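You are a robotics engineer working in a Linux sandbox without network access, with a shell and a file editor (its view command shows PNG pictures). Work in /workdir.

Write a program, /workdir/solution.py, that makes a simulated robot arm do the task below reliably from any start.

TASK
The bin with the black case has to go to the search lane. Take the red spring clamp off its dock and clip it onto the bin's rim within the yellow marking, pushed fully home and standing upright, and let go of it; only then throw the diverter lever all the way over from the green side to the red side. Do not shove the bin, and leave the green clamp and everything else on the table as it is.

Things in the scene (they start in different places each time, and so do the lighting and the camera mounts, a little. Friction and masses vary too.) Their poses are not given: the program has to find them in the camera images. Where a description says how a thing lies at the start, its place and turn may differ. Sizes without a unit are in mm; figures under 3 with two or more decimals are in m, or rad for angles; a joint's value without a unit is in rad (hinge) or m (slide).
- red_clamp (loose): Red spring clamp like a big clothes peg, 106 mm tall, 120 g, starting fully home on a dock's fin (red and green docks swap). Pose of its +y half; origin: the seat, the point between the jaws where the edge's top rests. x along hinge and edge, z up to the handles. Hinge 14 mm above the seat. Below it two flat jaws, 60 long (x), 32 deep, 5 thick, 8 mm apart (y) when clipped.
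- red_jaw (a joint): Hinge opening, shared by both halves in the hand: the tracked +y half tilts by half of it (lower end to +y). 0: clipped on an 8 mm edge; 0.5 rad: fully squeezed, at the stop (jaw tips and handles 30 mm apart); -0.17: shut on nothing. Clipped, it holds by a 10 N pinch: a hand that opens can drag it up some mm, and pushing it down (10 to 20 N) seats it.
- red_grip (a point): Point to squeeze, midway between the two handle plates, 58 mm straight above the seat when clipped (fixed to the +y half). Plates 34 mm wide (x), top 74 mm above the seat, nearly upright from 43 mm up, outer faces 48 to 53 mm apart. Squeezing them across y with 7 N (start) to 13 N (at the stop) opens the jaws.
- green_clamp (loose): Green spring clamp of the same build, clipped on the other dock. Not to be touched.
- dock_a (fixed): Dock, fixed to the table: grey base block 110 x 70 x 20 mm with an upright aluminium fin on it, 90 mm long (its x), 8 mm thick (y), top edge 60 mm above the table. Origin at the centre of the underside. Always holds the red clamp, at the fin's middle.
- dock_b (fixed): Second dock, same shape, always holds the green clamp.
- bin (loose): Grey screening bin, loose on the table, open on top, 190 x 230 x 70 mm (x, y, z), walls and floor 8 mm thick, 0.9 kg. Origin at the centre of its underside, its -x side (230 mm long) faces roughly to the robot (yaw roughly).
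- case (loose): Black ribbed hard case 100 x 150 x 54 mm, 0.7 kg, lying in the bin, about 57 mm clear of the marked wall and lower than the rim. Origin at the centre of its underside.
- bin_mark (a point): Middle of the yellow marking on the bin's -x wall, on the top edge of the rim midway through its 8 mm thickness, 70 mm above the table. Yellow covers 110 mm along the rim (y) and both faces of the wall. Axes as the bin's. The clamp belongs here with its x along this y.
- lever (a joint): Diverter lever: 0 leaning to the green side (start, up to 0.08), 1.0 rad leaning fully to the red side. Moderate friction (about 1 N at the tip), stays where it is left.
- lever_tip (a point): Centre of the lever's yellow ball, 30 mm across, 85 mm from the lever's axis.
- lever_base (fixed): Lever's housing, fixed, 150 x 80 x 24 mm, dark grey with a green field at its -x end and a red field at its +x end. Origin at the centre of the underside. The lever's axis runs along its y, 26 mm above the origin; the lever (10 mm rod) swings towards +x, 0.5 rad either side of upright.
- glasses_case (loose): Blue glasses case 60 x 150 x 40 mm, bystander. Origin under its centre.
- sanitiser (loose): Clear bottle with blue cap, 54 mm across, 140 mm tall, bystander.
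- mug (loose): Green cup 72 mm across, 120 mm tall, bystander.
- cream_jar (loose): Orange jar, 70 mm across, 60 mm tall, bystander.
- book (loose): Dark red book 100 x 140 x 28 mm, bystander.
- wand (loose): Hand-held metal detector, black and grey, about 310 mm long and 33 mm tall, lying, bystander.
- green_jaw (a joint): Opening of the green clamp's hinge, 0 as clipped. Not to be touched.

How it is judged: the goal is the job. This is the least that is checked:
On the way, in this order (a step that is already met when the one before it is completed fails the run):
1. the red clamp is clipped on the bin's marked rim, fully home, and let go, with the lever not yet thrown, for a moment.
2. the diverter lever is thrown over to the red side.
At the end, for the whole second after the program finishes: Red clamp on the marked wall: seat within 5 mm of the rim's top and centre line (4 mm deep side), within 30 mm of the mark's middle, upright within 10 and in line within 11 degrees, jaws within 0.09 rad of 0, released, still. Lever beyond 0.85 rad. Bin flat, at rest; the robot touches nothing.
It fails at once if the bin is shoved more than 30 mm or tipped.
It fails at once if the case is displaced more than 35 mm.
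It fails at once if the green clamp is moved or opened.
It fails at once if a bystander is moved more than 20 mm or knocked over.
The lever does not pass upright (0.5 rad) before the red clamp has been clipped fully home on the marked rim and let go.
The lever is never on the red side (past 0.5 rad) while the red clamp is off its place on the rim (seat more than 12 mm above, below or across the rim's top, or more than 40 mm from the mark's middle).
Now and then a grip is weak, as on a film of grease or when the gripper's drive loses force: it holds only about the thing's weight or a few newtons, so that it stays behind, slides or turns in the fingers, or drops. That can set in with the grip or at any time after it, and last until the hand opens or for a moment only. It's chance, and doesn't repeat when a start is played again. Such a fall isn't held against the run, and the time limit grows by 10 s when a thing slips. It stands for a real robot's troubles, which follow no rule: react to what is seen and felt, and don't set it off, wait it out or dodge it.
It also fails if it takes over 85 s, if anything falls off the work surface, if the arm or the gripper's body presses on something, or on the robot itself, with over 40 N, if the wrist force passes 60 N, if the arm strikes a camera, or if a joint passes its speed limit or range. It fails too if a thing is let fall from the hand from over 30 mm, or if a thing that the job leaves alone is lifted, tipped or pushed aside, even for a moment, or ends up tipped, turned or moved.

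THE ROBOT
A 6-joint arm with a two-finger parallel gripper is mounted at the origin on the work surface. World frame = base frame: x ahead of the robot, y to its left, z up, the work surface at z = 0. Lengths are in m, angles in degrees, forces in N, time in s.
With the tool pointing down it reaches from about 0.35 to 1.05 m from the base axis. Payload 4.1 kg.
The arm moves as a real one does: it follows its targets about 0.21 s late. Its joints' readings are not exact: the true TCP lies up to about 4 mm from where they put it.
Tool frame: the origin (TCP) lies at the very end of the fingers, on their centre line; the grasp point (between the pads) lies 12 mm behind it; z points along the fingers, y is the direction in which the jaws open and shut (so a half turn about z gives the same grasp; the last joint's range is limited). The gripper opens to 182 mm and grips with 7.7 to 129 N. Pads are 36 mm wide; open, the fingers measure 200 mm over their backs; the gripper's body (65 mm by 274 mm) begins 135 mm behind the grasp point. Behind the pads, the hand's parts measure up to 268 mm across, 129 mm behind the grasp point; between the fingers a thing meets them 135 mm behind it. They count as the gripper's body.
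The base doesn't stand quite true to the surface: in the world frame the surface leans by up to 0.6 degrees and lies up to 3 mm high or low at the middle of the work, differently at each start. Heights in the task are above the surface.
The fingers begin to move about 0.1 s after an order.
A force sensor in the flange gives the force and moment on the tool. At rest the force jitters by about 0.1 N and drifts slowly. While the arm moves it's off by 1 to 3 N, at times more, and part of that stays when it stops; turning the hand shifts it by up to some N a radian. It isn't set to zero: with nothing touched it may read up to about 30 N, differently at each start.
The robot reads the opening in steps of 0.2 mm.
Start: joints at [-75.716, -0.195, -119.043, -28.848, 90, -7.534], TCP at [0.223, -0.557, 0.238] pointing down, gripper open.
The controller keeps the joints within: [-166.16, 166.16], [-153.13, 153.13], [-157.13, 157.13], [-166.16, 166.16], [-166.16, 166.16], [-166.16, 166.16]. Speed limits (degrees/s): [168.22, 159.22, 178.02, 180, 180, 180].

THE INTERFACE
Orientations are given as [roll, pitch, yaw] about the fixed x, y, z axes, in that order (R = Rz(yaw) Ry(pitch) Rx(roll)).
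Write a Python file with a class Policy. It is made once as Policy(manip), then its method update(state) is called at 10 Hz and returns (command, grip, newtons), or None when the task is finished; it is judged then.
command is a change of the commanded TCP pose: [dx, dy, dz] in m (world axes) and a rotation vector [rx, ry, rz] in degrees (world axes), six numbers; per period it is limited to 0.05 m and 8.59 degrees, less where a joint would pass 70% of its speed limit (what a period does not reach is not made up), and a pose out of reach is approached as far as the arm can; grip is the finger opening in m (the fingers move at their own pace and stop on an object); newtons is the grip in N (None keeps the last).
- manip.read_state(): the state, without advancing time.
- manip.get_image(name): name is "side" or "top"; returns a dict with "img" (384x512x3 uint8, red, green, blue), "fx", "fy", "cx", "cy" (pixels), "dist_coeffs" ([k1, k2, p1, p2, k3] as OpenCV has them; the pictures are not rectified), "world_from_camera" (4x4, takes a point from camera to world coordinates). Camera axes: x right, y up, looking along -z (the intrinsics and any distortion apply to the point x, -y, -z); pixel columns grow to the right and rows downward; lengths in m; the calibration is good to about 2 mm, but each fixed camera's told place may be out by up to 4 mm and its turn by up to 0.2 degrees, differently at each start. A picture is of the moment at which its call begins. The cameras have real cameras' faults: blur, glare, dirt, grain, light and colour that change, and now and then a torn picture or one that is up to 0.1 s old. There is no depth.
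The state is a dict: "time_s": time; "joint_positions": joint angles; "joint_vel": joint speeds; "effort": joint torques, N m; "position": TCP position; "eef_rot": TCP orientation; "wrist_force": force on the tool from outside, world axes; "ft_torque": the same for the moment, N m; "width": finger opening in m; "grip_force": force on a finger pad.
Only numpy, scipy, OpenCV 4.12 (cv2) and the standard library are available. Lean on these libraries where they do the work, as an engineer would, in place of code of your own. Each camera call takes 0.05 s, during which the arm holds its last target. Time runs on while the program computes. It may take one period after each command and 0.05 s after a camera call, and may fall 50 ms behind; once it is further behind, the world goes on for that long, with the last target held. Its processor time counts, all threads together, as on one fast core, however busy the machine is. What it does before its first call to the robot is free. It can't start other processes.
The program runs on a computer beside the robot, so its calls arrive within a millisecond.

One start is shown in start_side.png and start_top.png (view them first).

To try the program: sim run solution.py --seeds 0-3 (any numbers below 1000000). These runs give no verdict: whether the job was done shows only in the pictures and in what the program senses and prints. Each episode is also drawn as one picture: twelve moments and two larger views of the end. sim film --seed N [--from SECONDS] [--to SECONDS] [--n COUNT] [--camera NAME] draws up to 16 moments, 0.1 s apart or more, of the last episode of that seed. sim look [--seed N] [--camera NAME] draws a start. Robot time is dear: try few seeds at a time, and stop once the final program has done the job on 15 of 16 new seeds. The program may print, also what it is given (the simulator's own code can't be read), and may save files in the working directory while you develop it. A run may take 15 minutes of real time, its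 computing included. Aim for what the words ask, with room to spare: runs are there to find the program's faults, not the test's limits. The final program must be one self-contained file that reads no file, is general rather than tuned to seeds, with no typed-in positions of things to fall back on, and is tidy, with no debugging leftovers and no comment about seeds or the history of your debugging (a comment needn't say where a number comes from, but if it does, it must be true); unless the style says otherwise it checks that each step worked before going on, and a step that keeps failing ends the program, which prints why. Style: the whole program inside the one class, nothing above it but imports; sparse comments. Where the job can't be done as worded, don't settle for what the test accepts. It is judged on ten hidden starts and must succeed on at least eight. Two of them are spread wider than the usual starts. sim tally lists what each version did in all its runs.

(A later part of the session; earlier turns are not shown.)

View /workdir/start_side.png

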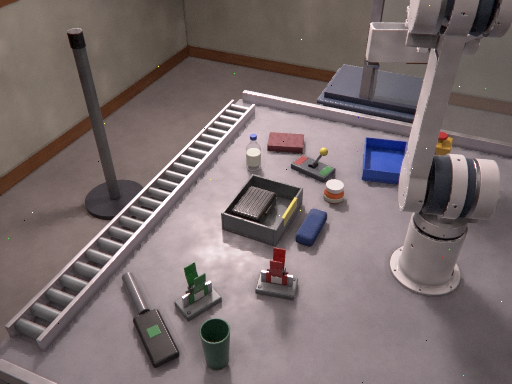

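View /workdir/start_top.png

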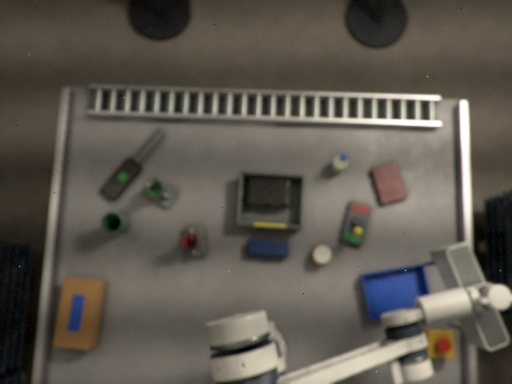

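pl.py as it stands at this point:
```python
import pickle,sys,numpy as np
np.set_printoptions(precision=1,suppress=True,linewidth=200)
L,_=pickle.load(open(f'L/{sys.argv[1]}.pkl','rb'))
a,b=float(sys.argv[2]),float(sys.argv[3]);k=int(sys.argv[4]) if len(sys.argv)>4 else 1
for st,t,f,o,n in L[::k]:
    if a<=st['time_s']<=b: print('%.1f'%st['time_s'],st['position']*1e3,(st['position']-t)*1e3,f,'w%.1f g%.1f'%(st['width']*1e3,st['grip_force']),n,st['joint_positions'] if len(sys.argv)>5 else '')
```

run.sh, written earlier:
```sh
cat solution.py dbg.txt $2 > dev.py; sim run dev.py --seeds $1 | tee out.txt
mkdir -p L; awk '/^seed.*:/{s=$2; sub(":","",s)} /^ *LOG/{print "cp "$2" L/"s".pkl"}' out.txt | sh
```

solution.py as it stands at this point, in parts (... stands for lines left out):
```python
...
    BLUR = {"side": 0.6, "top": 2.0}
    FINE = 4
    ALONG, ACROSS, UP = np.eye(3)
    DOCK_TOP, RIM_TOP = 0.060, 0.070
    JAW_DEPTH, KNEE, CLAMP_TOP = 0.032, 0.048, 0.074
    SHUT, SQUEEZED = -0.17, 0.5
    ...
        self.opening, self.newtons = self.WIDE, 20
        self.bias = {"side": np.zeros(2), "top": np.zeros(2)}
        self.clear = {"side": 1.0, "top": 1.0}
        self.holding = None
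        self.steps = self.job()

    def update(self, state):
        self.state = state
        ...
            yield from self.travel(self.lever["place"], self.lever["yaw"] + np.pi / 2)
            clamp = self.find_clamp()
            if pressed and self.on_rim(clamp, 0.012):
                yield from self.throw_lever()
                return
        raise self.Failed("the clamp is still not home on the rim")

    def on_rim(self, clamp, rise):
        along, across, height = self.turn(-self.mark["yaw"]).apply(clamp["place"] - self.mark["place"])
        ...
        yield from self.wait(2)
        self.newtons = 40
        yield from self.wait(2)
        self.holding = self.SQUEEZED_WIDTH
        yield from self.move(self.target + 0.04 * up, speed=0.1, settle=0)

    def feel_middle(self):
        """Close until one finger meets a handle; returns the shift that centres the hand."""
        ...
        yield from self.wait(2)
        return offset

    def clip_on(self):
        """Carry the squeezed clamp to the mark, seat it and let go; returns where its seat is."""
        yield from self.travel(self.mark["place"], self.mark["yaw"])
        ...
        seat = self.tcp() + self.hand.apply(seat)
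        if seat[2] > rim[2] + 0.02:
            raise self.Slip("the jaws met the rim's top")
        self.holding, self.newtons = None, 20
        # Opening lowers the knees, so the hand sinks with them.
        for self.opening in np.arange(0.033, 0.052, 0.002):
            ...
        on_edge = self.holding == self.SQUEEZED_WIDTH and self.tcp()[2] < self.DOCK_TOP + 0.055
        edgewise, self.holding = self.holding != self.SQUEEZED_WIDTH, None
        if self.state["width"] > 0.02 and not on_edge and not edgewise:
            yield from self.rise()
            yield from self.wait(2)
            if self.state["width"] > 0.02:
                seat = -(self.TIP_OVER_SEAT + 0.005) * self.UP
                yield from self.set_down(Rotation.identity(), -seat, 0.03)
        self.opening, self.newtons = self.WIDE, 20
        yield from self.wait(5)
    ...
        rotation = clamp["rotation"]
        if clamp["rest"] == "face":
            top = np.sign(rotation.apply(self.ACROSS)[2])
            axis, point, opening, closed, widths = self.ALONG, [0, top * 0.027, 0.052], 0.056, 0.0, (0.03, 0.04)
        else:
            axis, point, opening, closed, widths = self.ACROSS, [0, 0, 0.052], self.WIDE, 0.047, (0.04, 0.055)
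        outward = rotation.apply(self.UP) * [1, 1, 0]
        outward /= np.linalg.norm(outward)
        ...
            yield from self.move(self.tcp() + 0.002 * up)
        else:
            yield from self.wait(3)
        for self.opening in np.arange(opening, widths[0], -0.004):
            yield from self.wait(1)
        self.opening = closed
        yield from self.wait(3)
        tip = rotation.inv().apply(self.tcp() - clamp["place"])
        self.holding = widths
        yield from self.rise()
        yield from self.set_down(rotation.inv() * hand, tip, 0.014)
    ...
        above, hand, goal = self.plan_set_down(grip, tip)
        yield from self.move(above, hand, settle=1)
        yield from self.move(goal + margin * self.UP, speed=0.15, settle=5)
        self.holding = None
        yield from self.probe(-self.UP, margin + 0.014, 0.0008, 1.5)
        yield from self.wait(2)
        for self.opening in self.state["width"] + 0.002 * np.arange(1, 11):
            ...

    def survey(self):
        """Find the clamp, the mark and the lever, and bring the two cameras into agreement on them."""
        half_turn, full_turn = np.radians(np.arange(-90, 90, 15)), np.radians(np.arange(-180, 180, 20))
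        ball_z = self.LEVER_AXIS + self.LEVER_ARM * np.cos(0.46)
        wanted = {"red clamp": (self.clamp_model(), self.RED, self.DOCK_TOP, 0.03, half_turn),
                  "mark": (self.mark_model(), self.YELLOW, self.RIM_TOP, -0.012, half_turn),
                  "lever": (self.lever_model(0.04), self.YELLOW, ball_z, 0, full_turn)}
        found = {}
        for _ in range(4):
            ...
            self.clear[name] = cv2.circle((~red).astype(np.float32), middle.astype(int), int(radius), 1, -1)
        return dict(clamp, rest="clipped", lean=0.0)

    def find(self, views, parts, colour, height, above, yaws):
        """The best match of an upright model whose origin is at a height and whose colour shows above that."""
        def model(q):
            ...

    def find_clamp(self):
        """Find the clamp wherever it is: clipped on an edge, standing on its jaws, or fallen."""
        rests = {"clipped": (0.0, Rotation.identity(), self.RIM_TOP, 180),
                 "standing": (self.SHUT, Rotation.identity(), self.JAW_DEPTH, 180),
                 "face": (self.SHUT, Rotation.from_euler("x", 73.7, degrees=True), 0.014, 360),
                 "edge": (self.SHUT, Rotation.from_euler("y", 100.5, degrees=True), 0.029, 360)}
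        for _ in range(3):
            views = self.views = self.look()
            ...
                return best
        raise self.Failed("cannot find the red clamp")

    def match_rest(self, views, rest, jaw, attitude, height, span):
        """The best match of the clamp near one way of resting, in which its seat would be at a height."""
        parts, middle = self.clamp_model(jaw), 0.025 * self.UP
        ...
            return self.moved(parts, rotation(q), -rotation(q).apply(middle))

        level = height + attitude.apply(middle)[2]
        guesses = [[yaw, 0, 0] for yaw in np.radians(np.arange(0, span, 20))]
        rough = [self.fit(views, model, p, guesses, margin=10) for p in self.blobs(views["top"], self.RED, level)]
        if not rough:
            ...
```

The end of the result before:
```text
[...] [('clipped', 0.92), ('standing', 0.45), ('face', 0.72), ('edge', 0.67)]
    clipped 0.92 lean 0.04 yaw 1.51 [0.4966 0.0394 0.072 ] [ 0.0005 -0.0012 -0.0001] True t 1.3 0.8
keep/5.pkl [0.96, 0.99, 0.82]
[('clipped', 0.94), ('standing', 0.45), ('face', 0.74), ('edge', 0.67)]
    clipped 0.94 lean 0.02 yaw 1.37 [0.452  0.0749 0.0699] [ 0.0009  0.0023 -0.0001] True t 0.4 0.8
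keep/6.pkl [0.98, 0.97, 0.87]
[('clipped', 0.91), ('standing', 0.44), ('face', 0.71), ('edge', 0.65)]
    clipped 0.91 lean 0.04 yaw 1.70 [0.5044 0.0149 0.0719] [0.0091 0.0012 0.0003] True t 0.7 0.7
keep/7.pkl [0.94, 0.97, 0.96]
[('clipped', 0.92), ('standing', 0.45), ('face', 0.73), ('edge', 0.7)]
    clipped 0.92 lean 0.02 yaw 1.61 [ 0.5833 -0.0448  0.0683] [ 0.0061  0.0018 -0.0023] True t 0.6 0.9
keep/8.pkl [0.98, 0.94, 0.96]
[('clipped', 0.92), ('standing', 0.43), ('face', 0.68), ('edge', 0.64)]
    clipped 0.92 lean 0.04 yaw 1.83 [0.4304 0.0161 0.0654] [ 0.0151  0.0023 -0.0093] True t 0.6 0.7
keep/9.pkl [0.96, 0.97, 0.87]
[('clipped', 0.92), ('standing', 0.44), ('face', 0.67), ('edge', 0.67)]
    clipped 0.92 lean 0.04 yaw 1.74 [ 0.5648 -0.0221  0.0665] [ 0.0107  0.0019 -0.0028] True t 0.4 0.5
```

```bash
cd /workdir; python3 - <<'E'
s=open('solution.py').read()
def R(a,b):
    global s
    assert s.count(a)==1,a
    s=s.replace(a,b)
a=s.index('    def clip_on');b=s.index('        self.holding, self.newtons = None, 20')
s=s[:a]+'''    def lower_onto_rim(self, level):
        """Line the held clamp up by eye and lower it to contact; returns the places of its seat and the rim."""
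        yield from self.move(self.mark["place"] + (self.TIP_OVER_SEAT + 0.075) * self.UP, level, speed=0.2)
        for _ in range(3):
            rim, seat, pose = self.look_in_hand()
            miss = rim - self.tcp() - self.hand.apply(seat)
            if np.hypot(miss[0], miss[1]) < 0.007 and -0.055 < miss[2] < -0.033:
                break
            hand = level * pose.inv()
            yield from self.move(rim - hand.apply(seat) + 0.044 * self.UP, hand, speed=0.08, settle=3)
        goal, across = rim - self.hand.apply(seat), level.apply(self.ACROSS)
        self.let_go_z = goal[2] + 0.02
        self.tare()
        while self.force()[2] < 4 and self.target[2] > goal[2] - 0.016:
            push = self.force() @ across
            if abs(push) > 2:
                goal += 0.0005 * np.sign(push) * across
            drop = 0.0015 if self.target[2] > goal[2] + 0.005 else 0.0007
            yield from self.step(self.target + np.append(np.clip((goal - self.target)[:2], -0.001, 0.001), -drop))
        print('seat', self.tcp()[2] - goal[2], self.force())
        return self.tcp() + self.hand.apply(seat), rim

    def clip_on(self):
        """Carry the squeezed clamp to the mark, seat it and let go; returns where its seat is."""
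        yield from self.travel(self.mark["place"], self.mark["yaw"])
        level = self.hand
        for _ in range(2):
            seat, rim = yield from self.lower_onto_rim(level)
            if seat[2] < rim[2] + 0.018:
                break
        else:
            raise self.Slip("the jaws keep meeting the rim's top")
'''+s[b:]
R("        self.holding = self.SQUEEZED_WIDTH\n","""        self.holding = self.SQUEEZED_WIDTH
        self.let_go_z = self.tcp()[2] + (0.005 if clamp["rest"] == "standing" else 0.015)
""")
a=s.index('        on_edge = ');b=s.index('            yield from self.rise()')
s=s[:a]+'''        self.holding = None
        if self.state["width"] > 0.02 and self.tcp()[2] > self.let_go_z:
'''+s[b:]
R('''                seat = -(self.TIP_OVER_SEAT + 0.005) * self.UP
                yield from self.set_down(Rotation.identity(), -seat, 0.03)''','''                yield from self.set_down(Rotation.identity(), (self.TIP_OVER_SEAT + 0.008) * self.UP, 0.026)''')
R("axis, point, opening, closed, widths = self.ALONG, [0, top * 0.027, 0.052], 0.056, 0.0, (0.03, 0.04)","axis, point, opening, closed = self.ALONG, [0, top * 0.027, 0.052], 0.056, 0.028")
R("axis, point, opening, closed, widths = self.ACROSS, [0, 0, 0.052], self.WIDE, 0.047, (0.04, 0.055)","axis, point, opening, closed = self.ACROSS, [0, 0, 0.052], self.WIDE, 0.047")
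R('''        for self.opening in np.arange(opening, widths[0], -0.004):
            yield from self.wait(1)
        self.opening = closed
''','''        for self.opening in np.linspace(opening, closed, 9):
            yield from self.wait(1)
''')
R("self.holding = widths","self.holding = (0.031, self.WIDE)")
R('''        if self.state["width"] > 0.02 and self.tcp()''','''        if self.state["width"] > 0.03 and self.tcp()''')
R('''            if self.state["width"] > 0.02:''','''            if self.state["width"] > 0.03:''')
R("0.0008, 1.5)","0.0008, 2.5)")
R('''                yield from self.throw_lever()
                return
''','''                yield from self.throw_lever()
                return
            self.update_mark(clamp)
''')
R('''        half_turn, full_turn = np.radians(np.arange(-90, 90, 15)), np.radians(np.arange(-180, 180, 20))
''','')
s=s.replace("0.03, half_turn)","0.03, self.HALF_TURN)").replace("-0.012, half_turn)","-0.012, self.HALF_TURN)").replace("0, full_turn)","0, self.FULL_TURN)")
R("    DOCK_TOP, RIM_TOP =","    HALF_TURN, FULL_TURN = np.radians(np.arange(-90, 90, 15)), np.radians(np.arange(-180, 180, 20))\n    DOCK_TOP, RIM_TOP =")
R("self.RIM_TOP, 180)","self.RIM_TOP, self.HALF_TURN)");R("self.JAW_DEPTH, 180)","self.JAW_DEPTH, self.HALF_TURN)")
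R("0.014, 360)","0.014, self.FULL_TURN)");R("0.029, 360)","0.029, self.FULL_TURN)")
R("height, span):","height, yaws):");R("np.radians(np.arange(0, span, 20))]","yaws]")
R('''    def find(self, views''','''    def update_mark(self, clamp):
        """A falling clamp may have nudged the bin."""
        if np.linalg.norm(clamp["place"] - self.mark["place"]) > 0.08:
            mark = self.find(self.views, self.mark_model(), self.YELLOW, self.RIM_TOP, -0.012, self.HALF_TURN)
            if mark and mark["score"] > self.mark["score"] - 0.04:
                self.mark = mark

    def find(self, views''')
open('solution.py','w').write(s)
E
sed -i 's/self.state\["width"\] > 0.03\b/self.state["width"] > 0.0295/' solution.py
cat > inj.txt <<'E'
B2=Policy
class Policy(B2):
    t0=None;done=False;n=0
    def grip_sound(s): return (MODE=='drop' and 0<s.n<9) or super().grip_sound()
    def update(s,st):
        r=super().update(st)
        if r is None or s.done: return r
        if s.t0 is None and s.holding: s.t0=st['time_s']
        if MODE=='grip':
            if s.opening<.045: s.n=1
            if s.n and s.opening>.08: s.done=True
            return (r[0],r[1],7.7) if s.n and not s.done else r
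        if s.t0 is not None and st['time_s']>s.t0+DELAY:
            s.n+=1
            if MODE=='drop':
                if s.n>9: s.done=True
                return r[0],(.07 if s.n<5 else 0.),r[2]
            if r[1]>.03: s.done=True
            return r[0],r[1],7.7
        return r
E
(echo "MODE='drop';DELAY=1.3"; cat inj.txt) > i.txt; sh run.sh 16-19 i.txt
```

```text
seed 16: ran (66.85 s, 1.0 s of it while the program computed)
  peaks (forces smoothed over 0.04 s; joint_speed as a share of its limit): {'wrist_N': 20.87, 'joint_speed': 0.4}
  printed:
    WEAK 11.2 w46.6 g5.0 clip_on/travel/move
    WEAK 11.3 w65.9 g0.0 clip_on/travel/move
    WEAK 11.4 w69.5 g0.0 clip_on/travel/move
    WEAK 11.5 w70.0 g0.0 clip_on/travel/move
    WEAK 11.6 w54.5 g0.0 clip_on/travel/move
    WEAK 11.7 w30.7 g0.0 clip_on/travel/move
    WEAK 11.8 w7.1 g0.0 clip_on/travel/move
    WEAK 11.9 w1.0 g0.0 clip_on/travel/move
    12.2 s: the grip failed, with the fingers 0 mm apart
    [('clipped', 0.45), ('standing', 0.88), ('face', 0.97), ('edge', 0.84)]
    clamp 14.2 face 0.97 lean 0.03 yaw 0.87 [0.5543 0.1295 0.014 ] rel [-0.2396 -0.006  -0.0571] 0.56
    spot [0.6941 0.1789 0.0743] [-0.5816  0.3358  0.741 ]
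    [('clipped', 0.47), ('standing', 0.95), ('face', 0.82), ('edge', 0.72)]
    clamp 34.1 standing 0.95 lean 0.05 yaw 1.04 [0.7119 0.1681 0.032 ] rel [-0.2932  0.1456 -0.0388] 0.41
    inhand 0.956273 [-0.0021 -0.0082 -0.0107 -0.0484] [ 0.0797 -0.4744] -0.0010564789205149134
    inhand 0.9542865 [-0.002  -0.0079 -0.0095 -0.0511] [ 0.0401 -0.4163] -0.001037929353016646
    seat 0.0013021035771231676 [-1.2289  1.2553  5.2435]
    [('clipped', 0.93), ('standing', 0.45), ('face', 0.72), ('edge', 0.69)]
    clamp 58.3 clipped 0.93 lean 0.01 yaw -1.68 [ 0.5374 -0.1113  0.0713] rel [0.003  0.0021 0.0001] -0.01
    lever 1.0042197782587532
    done: the clamp is on the marked rim and the lever is thrown
    LOG logs/18_7489.pkl
seed 17: ran (15.81 s, 0.51 s of it while the program computed)
  peaks (forces smoothed over 0.04 s; joint_speed as a share of its limit): {'wrist_N': 8.26, 'joint_speed': 0.44}
  printed:
    WEAK 10.9 w46.6 g5.0 clip_on/travel/move
    WEAK 11.0 w65.9 g0.0 clip_on/travel/move
    WEAK 11.1 w69.5 g0.0 clip_on/travel/move
    WEAK 11.2 w70.0 g0.0 clip_on/travel/move
    WEAK 11.3 w54.5 g0.0 clip_on/travel/move
    WEAK 11.4 w30.7 g0.0 clip_on/travel/move
    WEAK 11.5 w7.1 g0.0 clip_on/travel/move
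    WEAK 11.6 w1.0 g0.0 clip_on/travel/move
    11.9 s: the grip failed, with the fingers 0 mm apart
    [('clipped', 0.32), ('standing', 0.69), ('face', 0.97), ('edge', 0.83)]
    clamp 13.9 face 0.97 lean 0.00 yaw -1.46 [0.3375 0.1624 0.0147] rel [ 0.0897  0.2993 -0.0573] -0.62
    giving up: the fallen clamp is out of reach
    LOG logs/17_7490.pkl
seed 18: ran (80.68 s, 2.38 s of it while the program computed)
  peaks (forces smoothed over 0.04 s; joint_speed as a share of its limit): {'wrist_N': 28.93, 'joint_speed': 0.39}
  printed:
    WEAK 11.0 w46.6 g5.1 clip_on/travel/move
    WEAK 11.1 w65.9 g0.0 clip_on/travel/move
    WEAK 11.2 w69.5 g0.0 clip_on/travel/move
    WEAK 11.3 w70.0 g0.0 clip_on/travel/move
    WEAK 11.4 w54.5 g0.0 clip_on/travel/move
    WEAK 11.5 w30.7 g0.0 clip_on/travel/move
    WEAK 11.6 w7.1 g0.0 clip_on/travel/move
    WEAK 11.7 w1.0 g0.0 clip_on/travel/move
    12.0 s: the grip failed, with the fingers 0 mm apart
    [('clipped', 0.38), ('standing', 0.77), ('face', 0.96), ('edge', 0.85)]
    clamp 14.5 face 0.96 lean 0.24 yaw 0.07 [0.653  0.248  0.0293] rel [-0.1872  0.1811 -0.0412] 1.00
    22.0 s: the grip failed, with the fingers 28 mm apart
    [('clipped', 0.38), ('standing', 0.77), ('face', 0.96), ('edge', 0.85)]
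    clamp 25.7 face 0.96 lean 0.24 yaw 0.09 [0.6534 0.2481 0.0296] rel [-0.1888  0.1811 -0.0408] 0.99
    33.3 s: the grip failed, with the fingers 28 mm apart
    [('clipped', 0.39), ('standing', 0.78), ('face', 0.96), ('edge', 0.85)]
    clamp 37.0 face 0.96 lean 0.24 yaw 0.10 [0.6539 0.2472 0.0291] rel [-0.1882  0.1813 -0.0412] 0.99
    44.0 s: the grip failed, with the fingers 28 mm apart
    [('clipped', 0.39), ('standing', 0.79), ('face', 0.95), ('edge', 0.85)]
    clamp 47.6 face 0.95 lean 0.22 yaw 0.10 [0.6544 0.2519 0.0311] rel [-0.1929  0.182  -0.0395] 0.99
    55.0 s: the grip failed, with the fingers 28 mm apart
    [('clipped', 0.4), ('standing', 0.85), ('face', 0.92), ('edge', 0.83)]
    clamp 58.5 face 0.92 lean 0.07 yaw 0.09 [0.6572 0.2552 0.0294] rel [-0.191   0.1672 -0.0411] 0.99
    spot [ 0.5096 -0.1721  0.0748] [0.0399 0.7047 0.7084]
    [('clipped', 0.45), ('standing', 0.8), ('face', 0.97), ('edge', 0.85)]
    clamp 78.5 face 0.97 lean 0.02 yaw -0.09 [ 0.5068 -0.2228  0.0133] rel [-0.3093 -0.0669 -0.0572] -1.00
    giving up: the clamp is still not home on the rim
    LOG logs/19_7492.pkl
seed 19: ran (15.65 s, 0.65 s of it while the program computed)
  peaks (forces smoothed over 0.04 s; joint_speed as a share of its limit): {'wrist_N': 15.74, 'joint_speed': 0.39}
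  printed:
    WEAK 10.7 w46.6 g5.1 clip_on/travel/move
    WEAK 10.8 w65.9 g0.0 clip_on/travel/move
    WEAK 10.9 w69.5 g0.0 clip_on/travel/move
    WEAK 11.0 w70.0 g0.0 clip_on/travel/move
    WEAK 11.1 w54.5 g0.0 clip_on/travel/move
    WEAK 11.2 w30.7 g0.0 clip_on/travel/move
    WEAK 11.3 w7.1 g0.0 clip_on/travel/move
    WEAK 11.4 w1.0 g0.0 clip_on/travel/move
    11.7 s: the grip failed, with the fingers 0 mm apart
    [('clipped', 0.38), ('standing', 0.73), ('face', 0.98), ('edge', 0.84)]
    clamp 13.7 face 0.98 lean 0.01 yaw -2.04 [0.3562 0.1623 0.0138] rel [-0.0574  0.1884 -0.0568] 0.06
    giving up: the fallen clamp is out of reach
    LOG logs/16_7493.pkl
seed 16 drawn, picture: /workdir/pics/film_42_16.png
seed 17 drawn, picture: /workdir/pics/film_42_17.png
seed 18 drawn, picture: /workdir/pics/film_42_18.png
seed 19 drawn, picture: /workdir/pics/film_42_19.png
4 run
```

View /workdir/pics/film_42_16.png

View /workdir/pics/film_42_18.png

```bash
cd /workdir; cp L/1[6-9].pkl D/; python3 pl.py 18 17.5 22.1 2; python3 pl.py 18 60 77 4; python3 pl.py 16 14 67 6 | cut -c1-140
```

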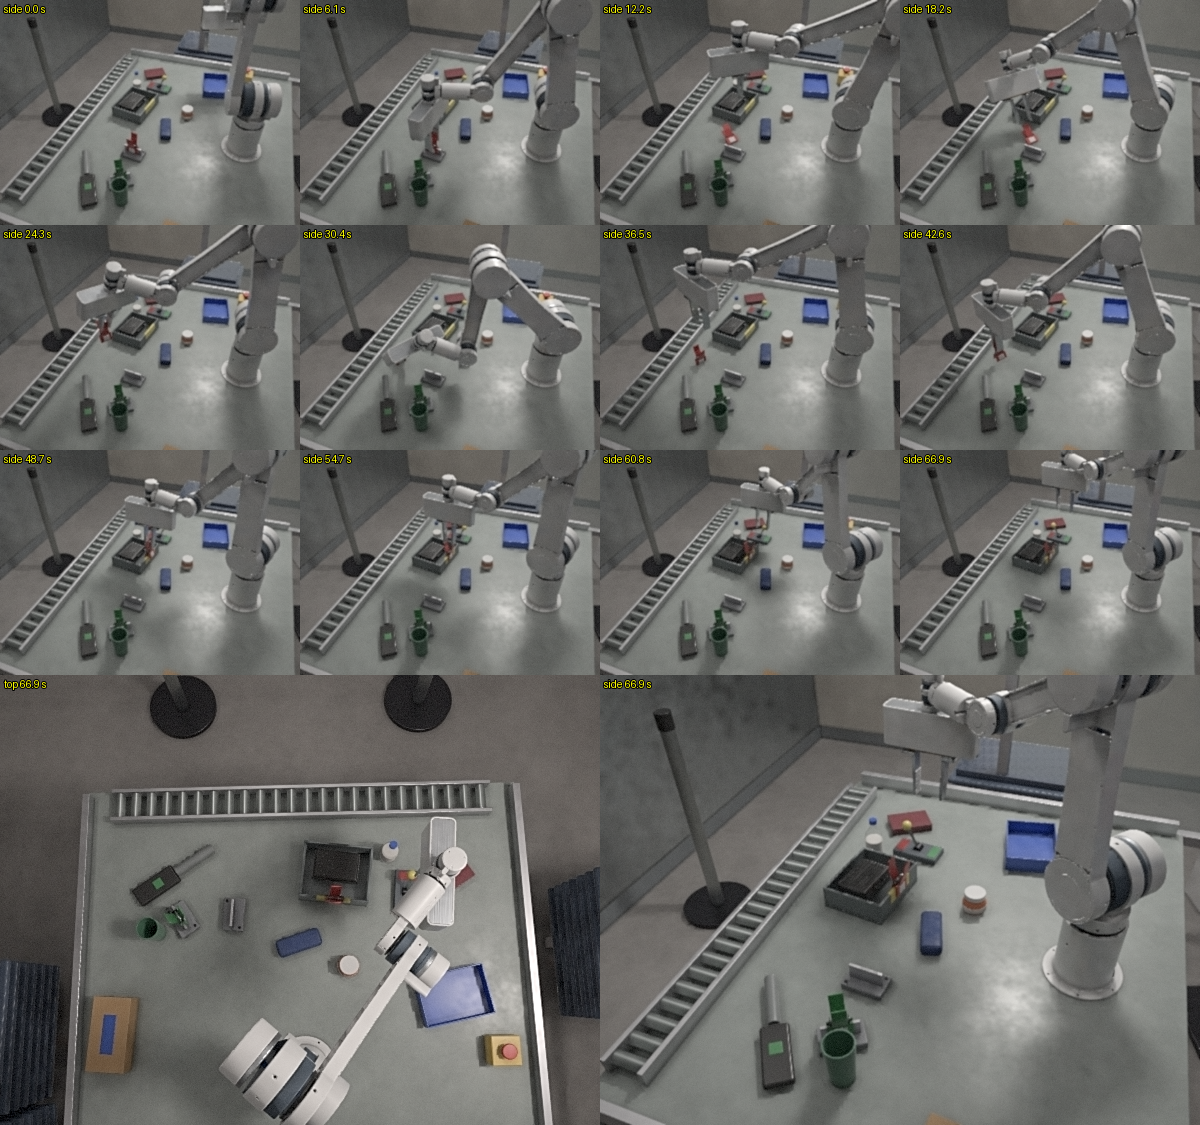

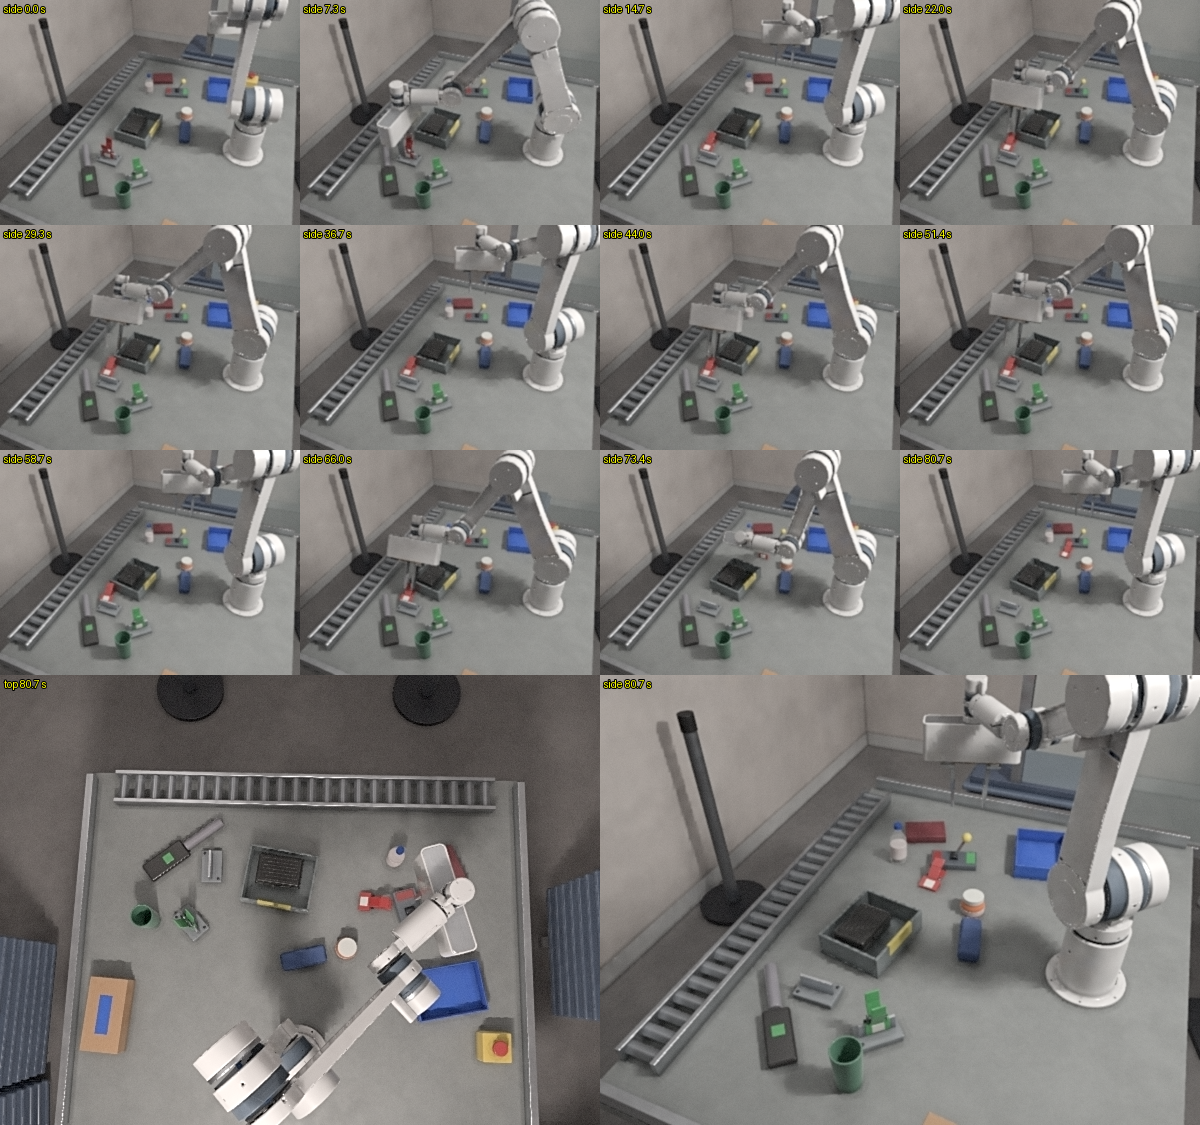

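```text
17.5 [664.9 114.  195.9] [  5.7 -30.7  51.4] [-7.5  0.1 -0.3] w55.9 g0.0 stand_up/move 
17.7 [664.  132.5 165.8] [  6.1 -31.4  52.5] [-6.2 -0.1 -0.9] w55.9 g0.0 stand_up/move 
17.9 [662.4 152.1 133.4] [  5.5 -26.   43.4] [-5.8  0.4 -1.4] w55.9 g0.0 stand_up/move 
18.1 [660.6 169.2 105.2] [  4.  -14.5  24.4] [-7.   0.6 -0.9] w55.9 g0.0 stand_up/move 
18.3 [658.6 179.9  87.4] [ 2.  -3.9  6.6] [-6.   0.4 -1.4] w55.9 g0.0 stand_up/move/wait 
18.5 [657.4 182.8  82.8] [ 0.9 -1.   2.1] [-6.1  0.3 -1. ] w55.9 g0.0 stand_up/move/wait 
18.7 [657.3 183.   82.5] [ 1.  -2.8  5.2] [ 0.3 -0.1  0. ] w55.9 g0.0 stand_up/probe 
18.9 [657.  184.2  80.2] [ 0.8 -3.7  6.3] [-0.2  0.1  2.9] w55.9 g1.5 stand_up/probe 
19.1 [656.7 186.7  76.8] [ 0.6 -3.4  6.3] [-1.7  0.5  1.8] w55.9 g1.0 stand_up/probe 
19.3 [656.5 188.7  73.3] [ 0.5 -3.4  6.2] [-2.7  0.6  2.9] w55.9 g1.5 stand_up/probe 
19.5 [656.4 190.7  69.9] [ 0.6 -3.5  6.2] [-3.2  0.8  3.5] w55.9 g2.0 stand_up/probe 
19.7 [656.3 192.7  66.6] [ 0.2  0.3 -0.2] [-4.2  0.9  4.5] w55.9 g2.3 stand_up/move 
19.9 [656.  193.5  65.5] [-0.4  2.8 -4.4] [-3.8  1.1  3.7] w55.9 g1.9 stand_up/move 
20.1 [655.4 193.6  65.6] [-1.1  2.9 -4.3] [-2.2  3.2 -0.1] w55.9 g1.4 stand_up/move/wait 
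20.3 [654.2 193.6  68. ] [-2.3  2.9 -1.9] [ 0.4  0.4 -0.4] w55.9 g0.0 stand_up/move/wait 
20.5 [654.2 193.6  69.4] [-2.3  2.9 -0.6] [ 0.1  0.1 -0.7] w55.9 g0.0 stand_up/wait 
20.7 [654.1 193.5  69.6] [-2.3  2.8 -0.4] [-0.5  0.3 -1.1] w53.1 g0.0 stand_up/wait 
20.9 [654.7 191.3  69.7] [-1.7  0.6 -0.3] [-0.   0.1 -1. ] w45.9 g0.0 stand_up/wait 
21.1 [655.4 190.6  70. ] [-1.1 -0.1  0.1] [ 0.5 -0.2 -0.8] w39.0 g0.0 stand_up/wait 
21.3 [656.6 190.5  70.8] [ 0.1 -0.2  0.9] [-0.5 -0.2 -0.1] w32.1 g0.7 stand_up/wait 
21.5 [656.8 190.5  71. ] [ 0.3 -0.2  1. ] [-2.2 -0.9  1.8] w28.1 g3.6 stand_up/wait 
21.7 [656.8 190.5  71. ] [ 0.3 -0.2 -3.3] [-1.6 -0.8  0.9] w28.1 g3.2 stand_up/rise/move 
21.9 [656.1 190.1  73.5] [-0.3 -0.6 -0.8] [-0.1  0.  -1.1] w28.1 g0.0 stand_up/rise/move 
60.0 [ 495.8 -244.9  221.7] [ -58.2 -119.7   -3.3] [ 0.7 -0.4 -1. ] w55.9 g0.0 stand_up/move 
60.4 [568.8 -94.2 223.1] [ -55.3 -118.6   -1.9] [ 1.6 -0.1 -0.5] w55.9 g0.0 stand_up/move 
60.8 [630.3  44.7 221.1] [-34.1 -65.9  -3.9] [ 0.2 -0.1 -0.7] w55.9 g0.0 stand_up/move 
61.2 [662.9 109.6 223.9] [ -3.1 -11.4   8.9] [-0.3  0.2 -0.8] w55.9 g0.0 stand_up/move 
61.6 [670.1 126.5 208.2] [  6.9 -29.6  50.8] [-0.2 -0.8  0.4] w55.9 g0.0 stand_up/move 
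62.0 [666.9 163.9 146.3] [  6.4 -27.4  46.3] [0.5 0.1 0.4] w55.9 g0.0 stand_up/move 
62.4 [662.7 193.2  97.5] [ 2.7 -4.2  7.5] [ 0.2  0.4 -1.2] w55.9 g0.0 stand_up/move/wait 
62.8 [661.  196.7  91.8] [ 1.1 -2.8  5.3] [0.1 0.  0.3] w55.9 g0.0 stand_up/probe 
63.2 [660.  200.   85.6] [ 0.4 -3.6  5.9] [0.  0.5 0.2] w55.9 g0.0 stand_up/probe 
63.6 [659.6 204.2  78.9] [ 0.4 -3.6  5.9] [ 0.  -0.5  0.7] w55.9 g0.0 stand_up/probe 
64.0 [659.3 208.4  72. ] [ 0.4 -3.6  5.9] [-0.2 -0.1  0.5] w55.9 g0.0 stand_up/probe 
64.4 [659.  212.5  65.2] [ 0.4 -3.6  5.9] [0.2 0.1 0.4] w55.9 g0.0 stand_up/probe 
64.8 [658.6 216.7  58.4] [ 0.2 -1.6  2.5] [0.1 0.5 0. ] w55.9 g0.0 stand_up/wait 
65.2 [658.6 217.8  56.8] [ 0.2 -0.5  0.9] [-0.2 -0.2  0. ] w55.9 g0.0 stand_up/wait 
65.6 [658.7 217.8  56.8] [ 0.2 -0.5  0.9] [-0.3 -0.   0.1] w42.6 g0.0 stand_up/wait 
66.0 [658.7 217.8  56.8] [ 0.2 -0.5  0.9] [-0.5 -0.4  0.5] w33.1 g40.0 stand_up/wait 
66.4 [658.7 217.8  56.7] [  0.2  -0.5 -30.1] [-1.7  0.1  5.4] w33.1 g40.0 stand_up/rise/move 
66.8 [652.3 218.  100.7] [ -6.1  -0.2 -73.5] [ 0.3  0.8 -3. ] w33.1 g40.0 stand_up/rise/move 
67.2 [654.7 217.9 185.8] [ -3.8  -0.4 -39.2] [ 0.5 -0.6 -0.8] w33.1 g40.0 stand_up/rise/move 
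67.6 [656.7 217.8 223.1] [12.  35.6 -3.7] [ 0.3  0.7 -1.4] w33.1 g40.0 stand_up/set_down/move 
68.0 [639.7 159.6 233. ] [ 41.8 100.1  -0.2] [-0.4  0.7 -2.1] w33.1 g40.0 stand_up/set_down/move 
68.4 [588.3  27.1 237.2] [ 44.1 108.7  -3.1] [-1.2 -0.8 -4.3] w33.1 g40.0 stand_up/set_down/move 
68.8 [ 539.1 -102.2  243.3] [27.8 65.6 -1.5] [-1.6  0.9 -4.9] w33.1 g40.0 stand_up/set_down/move 
69.2 [ 515.8 -161.3  249.1] [ 6.2 10.8 10.8] [-0.1  0.4 -4.9] w33.1 g40.0 stand_up/set_down/move 
69.6 [ 510.8 -171.9  231.2] [ 1.2  0.2 35.7] [ 0.9  1.  -4.6] w33.1 g40.0 stand_up/set_down/move 
70.0 [ 510.5 -172.4  182.9] [ 0.8 -0.2 44.7] [ 0.4 -0.1 -4.5] w33.1 g40.0 stand_up/set_down/move 
70.4 [ 509.9 -172.4  126.8] [ 0.3 -0.2 31.3] [ 0.1  1.  -4.5] w33.1 g40.0 stand_up/set_down/move 
70.8 [ 509.2 -172.4   92.2] [-0.4 -0.2  3.4] [-0.3  0.1 -4.9] w33.1 g40.0 stand_up/set_down/move/wait 
71.2 [ 510.1 -172.8   90.4] [ 0.4 -0.6  2.4] [0. 0. 0.] w33.1 g40.0 stand_up/set_down/probe 
71.6 [ 509.8 -172.7   88.1] [ 0.1 -0.6  3.4] [-0.1 -0.6 -0.2] w33.1 g40.0 stand_up/set_down/probe 
72.0 [ 509.7 -172.7   84.9] [ 0.1 -0.6  3.3] [-0.  -0.4  0.4] w33.1 g40.0 stand_up/set_down/probe 
72.4 [ 509.6 -172.7   81.7] [ 0.  -0.6  3.3] [0.  0.3 0.3] w33.1 g40.0 stand_up/set_down/probe 
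72.8 [ 509.5 -172.7   78.4] [-0.1 -0.6  3.2] [-0.3  0.   0.2] w33.1 g40.0 stand_up/set_down/probe 
73.2 [ 509.3 -172.7   75.1] [-0.3 -0.6  3.1] [-0.1  0.1  0.3] w33.1 g40.0 stand_up/set_down/probe 
73.6 [ 509.9 -172.9   73.2] [ 0.3 -0.8  2. ] [ 8.6 -2.1 11.9] w33.1 g40.0 stand_up/set_down/wait 
74.0 [ 509.6 -172.7   72.2] [-0.1 -0.6  1. ] [0.7 0.  1.3] w38.8 g0.0 stand_up/set_down/wait 
74.4 [ 509.6 -172.7   72.2] [-0.1 -0.6  1. ] [0.6 0.1 1.4] w46.9 g0.0 stand_up/set_down/wait 
74.8 [ 509.2 -172.7   71.8] [-0.5 -0.6  0.6] [ 0.7 -0.   1.7] w68.5 g0.0 stand_up/set_down/wait 
75.2 [ 507.  -172.6   70.1] [ -3.3 -11.4 -12.1] [-0.1  0.2  0.8] w85.0 g0.0 stand_up/set_down/move 
75.6 [ 509.5 -159.2   87.5] [ -1.9 -18.4 -15.2] [ 1.  -0.1  0.3] w85.0 g0.0 stand_up/set_down/move 
76.0 [ 511.1 -139.7  107.3] [-0.9 -9.9 -6.4] [ 0.1 -0.3 -0. ] w85.0 g0.0 stand_up/set_down/move 
76.4 [ 510.6 -130.7  122. ] [ -1.5  -0.9 -59.2] [-0.8  0.5 -0.2] w85.0 g0.0 travel/rise/move 
76.8 [ 512.9 -130.3  199.6] [  0.9  -0.5 -25.4] [ 1.4 -0.1  1.2] w85.0 g0.0 travel/rise/move/wait 
15.0 [ 525.  -351.3  225.7] [ -7.5 -21.4   0.7] [ 1.7 -5.6  0.2] w85.0 g0.0 stand_up/move 
15.6 [ 564.4 -248.7  226.2] [ -46.6 -131.8    1.2] [-0.2 -6.5 -0.2] w55.9 g0.0 stand_up/move 
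16.2 [649.8 -26.7 225.8] [-17.2 -61.9   0.8] [-1.7 -2.3 -1.5] w55.9 g0.0 stand_up/move 
16.8 [665.4  36.2 219.3] [ 18.7 -16.1  37.5] [-0.3 -2.1 -0.5] w55.9 g0.0 stand_up/move 
17.4 [625.3  69.1 135.9] [ 19.8 -17.6  41.8] [-0.9 -2.3 -1.7] w55.9 g0.0 stand_up/move 
18.0 [597.9  92.4  79.5] [ 0.6 -1.2  2.8] [-0.6 -2.7 -2.5] w55.9 g0.0 stand_up/move/wait 
18.6 [595.8  94.5  74. ] [ 2.6 -2.5  5.9] [ 0.4  0.1 -0.2] w55.9 g0.0 stand_up/probe 
19.2 [591.   98.5  63.8] [ 2.6 -2.5  5.9] [ 0.4  0.  -0.6] w55.9 g0.0 stand_up/probe 
19.8 [586.2 102.5  53.6] [ 2.6 -2.5  5.9] [ 0.4  0.2 -0.3] w55.9 g0.0 stand_up/probe 
20.4 [581.4 106.4  43.8] [ 0.2 -0.7  1.3] [ 0.2 -0.1 -0.7] w55.9 g0.0 stand_up/wait 
21.0 [581.4 106.6  43.3] [ 0.2 -0.5  0.8] [ 0.5 -0.2 -0.3] w45.9 g0.0 stand_up/wait 
21.6 [581.3 106.6  43.3] [ 0.1 -0.5  0.8] [ 0.2 -0.2 -0.1] w33.3 g40.0 stand_up/wait 
22.2 [575.7 107.2  72.3] [ -5.5   0.1 -73.9] [ 0.3  0.4 -2.2] w33.3 g40.0 stand_up/rise/move 
22.8 [579.4 106.8 201.7] [ -1.7  -0.3 -23.3] [ 0.1  0.8 -1. ] w33.3 g40.0 stand_up/rise/move/wait 
23.4 [593.  113.1 230.4] [-14.9 -11.    0.6] [ 1.8 -0.6 -1.3] w33.3 g40.0 stand_up/set_down/move 
24.0 [636.7 140.5 237.5] [-22.7 -16.3  -1.4] [ 1.2 -0.2  0.7] w33.3 g40.0 stand_up/set_down/move 
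24.6 [684.2 172.9 249.5] [-9.  -5.4  4.7] [2.6 0.2 0.5] w33.3 g40.0 stand_up/set_down/move 
25.2 [695.2 179.6 246. ] [ 1.1  0.7 25.5] [4.3 0.5 1.8] w33.3 g40.0 stand_up/set_down/move 
25.8 [694.4 178.5 182. ] [ 0.3 -0.3 44.2] [3.9 0.1 1.5] w33.3 g40.0 stand_up/set_down/move 
26.4 [689.5 176.6 100.2] [-4.6 -2.3 11.9] [3.  1.  0.6] w33.3 g40.0 stand_up/set_down/move 
27.0 [694.3 178.1  89.7] [ 0.2 -0.8  2.3] [0. 0. 0.] w33.3 g40.0 stand_up/set_down/probe 
27.6 [694.2 178.   85.9] [ 0.1 -0.8  3.3] [-0.5  0.2 -0.1] w33.3 g40.0 stand_up/set_down/probe 
28.2 [694.2 178.1  81.2] [ 0.2 -0.8  3.3] [-0.3  0.1 -0.2] w33.3 g40.0 stand_up/set_down/probe 
28.8 [695.1 178.3  78.3] [ 1.  -0.6  2.9] [ 5.7 -0.8  9.5] w33.3 g40.0 stand_up/set_down/wait 
29.4 [694.9 178.3  77.2] [ 0.8 -0.6  1.7] [0.4 0.4 0.8] w43.1 g0.0 stand_up/set_down/wait 
30.0 [694.7 178.2  76.7] [ 0.6 -0.6  1.3] [0.7 0.5 0.6] w68.8 g0.0 stand_up/set_down/wait 
30.6 [688.8 183.2  81.4] [ 12.2  -5.8 -16.3] [ 0.8 -0.3 -0.1] w85.0 g0.0 stand_up/set_down/move 
31.2 [665.4 195.6 113.3] [ 6.2 -3.5 -6.6] [0.3 0.2 0.9] w85.0 g0.0 stand_up/set_down/move 
31.8 [659.3 198.4 160.3] [  0.1  -0.6 -58.9] [-0.7 -0.1 -0.5] w85.0 g0.0 travel/rise/move 
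32.4 [656.7 195.3 225.4] [12.9 59.2  0.4] [-0.3  1.4  1.2] w85.0 g0.0 travel/move 
33.0 [620.2  33.9 226. ] [ 33.6 131.7   1. ] [-1.3 -1.5  0.8] w85.0 g0.0 travel/move 
33.6 [ 555.7 -212.1  222.6] [ 22.  102.4  -2.4] [ 0.1 -3.3 -0.9] w85.0 g0.0 travel/move 
34.8 [ 524.7 -351.5  225.7] [ -5.7 -16.2   0.7] [ 0.2 -4.8 -2.8] w85.0 g0.0 pick/travel/move 
35.4 [ 558.2 -270.5  227.4] [ -38.1 -117.9    2.4] [ 2.  -4.9 -3.8] w85.0 g0.0 pick/travel/move 
36.0 [638.7 -42.7 226.2] [ -41.1 -121.8    1.2] [ 2.4 -5.7 -1.9] w85.0 g0.0 pick/travel/move 
36.6 [704.5 140.1 225.6] [ -7.4 -27.9   0.6] [ 1.5 -5.6 -3.4] w85.0 g0.0 pick/travel/move/wait 
37.2 [716.  167.4 211.5] [ 4.1 -0.7 48.1] [ 2.2 -5.5 -0.8] w85.0 g0.0 pick/move 
37.8 [712.6 167.9 114. ] [ 0.7 -0.2 45.7] [ 2.3 -5.5 -3.2] w85.0 g0.0 pick/move 
38.4 [711.8 167.8  52.2] [-0.1 -0.3  2.2] [ 2.2 -6.  -2.8] w85.0 g0.0 pick/move/wait 
39.0 [712.2 167.8  51.7] [ 0.3 -0.2 -8.4] [ 1.9 -5.5 -2.2] w85.0 g0.0 pick/move 
39.6 [710.1 167.6  59. ] [-1.8 -0.5 -1. ] [ 0.2 -0.  -0.2] w85.0 g0.0 pick 
40.2 [711.9 167.8  60.6] [-0.  -0.3  0.6] [ 0.1 -0.3  0.6] w61.9 g3.9 pick 
40.8 [711.3 169.   63.4] [-0.6  0.9 -1.8] [ 0.4  0.5 -1.1] w47.1 g7.3 pick 
41.4 [711.9 168.5  67.7] [ 0.   0.5 -1. ] [ 0.6 -0.1 -1. ] w32.1 g15.8 pick 
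42.0 [711.4 168.5  69.1] [-0.5  0.4 -7.5] [ 0.4  0.3 -1.2] w30.9 g40.0 pick/move 
42.6 [712.4 168.6 101.3] [  0.5   0.5 -13.8] [ 0.2  0.5 -0.8] w30.9 g40.0 clip_on/travel/rise/move 
43.2 [712.  168.5 177.5] [  0.1   0.5 -47.5] [ 0.2  0.4 -0.6] w30.9 g40.0 clip_on/travel/rise/move 
43.8 [696.5 140.  227.6] [60.7 91.2  2.6] [-1.6  0.3 -2. ] w30.9 g40.0 clip_on/travel/move 
44.4 [574.  -53.2 229. ] [38.3 54.9  4. ] [ 2.6 -0.  -1.3] w30.9 g40.0 clip_on/travel/move 
45.0 [ 537.8 -108.6  204.6] [ 2.2 -0.5 30.3] [0.5 1.5 0. ] w30.9 g40.0 clip_on/lower_onto_rim/move/wait 
45.7 [ 536.  -109.3  174.8] [ 1.  -0.3 15.4] [ 0.6  1.4 -0.2] w30.9 g40.0 clip_on/lower_onto_rim/move 
46.3 [ 534.4 -110.3  152.2] [-0.2 -1.   2.4] [0. 0. 0.] w30.9 g40.0 clip_on/lower_onto_rim 
47.1 [ 534.6 -109.8  146. ] [ 0.1 -0.5  5.2] [-0.   0.4  0.5] w30.9 g40.0 clip_on/lower_onto_rim 
47.7 [ 534.7 -109.8  137.1] [ 0.1 -0.6  5.3] [-0.1  0.7 -0.2] w30.9 g40.0 clip_on/lower_onto_rim 
48.3 [ 534.7 -109.8  128.1] [ 0.1 -0.6  5.3] [-0.3  0.5  0.1] w30.9 g40.0 clip_on/lower_onto_rim 
48.9 [ 534.7 -109.8  119.1] [ 0.1 -0.6  5.3] [-0.2  0.1  0.2] w30.9 g40.0 clip_on/lower_onto_rim 
49.5 [ 534.6 -109.8  110.9] [ 0.  -0.5  2.9] [-0.1  0.3  0.2] w30.9 g40.0 clip_on/lower_onto_rim 
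50.1 [ 535.4 -110.1  107.6] [ 0.8 -0.8  1.8] [-1.6 -2.   9. ] w33.1 g17.1 clip_on 
50.7 [ 534.9 -109.9  105.9] [ 0.3 -0.6  2.6] [-0.3  1.6  0. ] w45.0 g7.5 clip_on 
51.3 [ 534.5 -109.8  103.4] [-0.1 -0.5 -2.6] [-0.1  0.5  1.4] w84.7 g0.0 clip_on/move 
51.9 [ 532.  -110.6  136.3] [ -3.   -1.9 -37.1] [0.2 0.3 0.8] w85.0 g0.0 clip_on/move 
52.5 [ 534.5 -109.   175.8] [-0.5 -0.4  8.7] [-0.   0.5  1.1] w85.0 g0.0 press_home/move 
53.1 [ 535.3 -109.1  159. ] [ 0.3 -0.5  1.5] [-0.2  0.4  1.4] w40.9 g0.0 press_home/move/wait 
53.7 [ 535.1 -109.1  156.1] [ 0.1 -0.5  2.8] [ 0.3 -0.2 -0.1] w40.9 g0.0 press_home 
54.3 [ 535.1 -109.1  152. ] [ 0.1 -0.5  2.9] [ 0.4 -0.2 -0.1] w40.9 g0.0 press_home 
54.9 [ 535.2 -109.1  147.9] [ 0.2 -0.5  2.3] [-0.2 -1.   4. ] w40.9 g1.9 press_home/wait 
55.5 [ 535.5 -109.1  146.3] [ 0.5 -0.5  1.9] [-3.7 -6.4 13.1] w41.2 g6.8 press_home/wait 
56.1 [ 535.9 -109.3  146.2] [ 0.9 -0.7 -1.4] [-4.4 -7.6 16.4] w41.2 g8.5 press_home/move 
56.7 [ 531.8 -107.9  147.2] [ -3.2   0.7 -12.7] [ 0.4  0.1 -0.2] w40.9 g0.0 travel/rise/move 
57.3 [ 536.  -109.4  213.5] [  1.4   7.5 -11.5] [0.4 0.2 1.1] w40.9 g0.0 travel/move 
57.9 [ 533.4 -202.9  227.8] [  7.4 117.8   2.8] [-2.  -1.3 -1.6] w40.9 g0.0 travel/move 
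58.9 [ 524.5 -351.   224.8] [-0.2  0.3 23.7] [-0.3 -0.4 -0.4] w54.7 g0.0 throw_lever/move 
59.5 [ 526.8 -353.5  154.5] [ 2.1 -2.2 49.1] [ 0.4 -0.2 -0. ] w60.0 g0.0 throw_lever/move 
60.1 [ 525.1 -352.1   96. ] [ 0.5 -0.8  2. ] [ 0.  -0.3 -0.2] w60.0 g0.0 throw_lever/move/wait 
60.7 [ 529.8 -355.8   92.7] [-19.8  -2.2  -1.3] [ 0.6 -0.6  0.5] w60.0 g0.0 throw_lever 
61.3 [ 564.1 -355.8   94.7] [-15.3   0.7   0.7] [-0.  -1.7  1.4] w60.0 g0.8 throw_lever 
61.9 [ 594.  -358.7   94.7] [-11.3   0.3   0.7] [ 1.  -1.6  0.1] w60.0 g0.5 throw_lever 
62.5 [ 608.  -360.    94.8] [-3.2 -0.4  0.8] [-0.1 -1.5 -1.5] w60.0 g0.6 throw_lever 
63.1 [ 614.1 -360.6   94.7] [-3.1 -0.4  0.7] [-0.1 -1.8 -1.5] w60.0 g0.7 throw_lever 
63.7 [ 611.1 -356.4   93.8] [10.1  2.9 -0.8] [-0.3  0.5 -0.4] w75.0 g0.0 throw_lever/move/wait 
64.3 [ 600.  -358.4  102.1] [ -1.    0.9 -57.6] [ 0.1  0.8 -2.1] w75.0 g0.0 throw_lever/travel/rise/move 
64.9 [ 599.8 -358.4  212.9] [ 10.8  -0.4 -12.1] [ 0.4 -0.   1. ] w75.0 g0.0 throw_lever/travel/move
```

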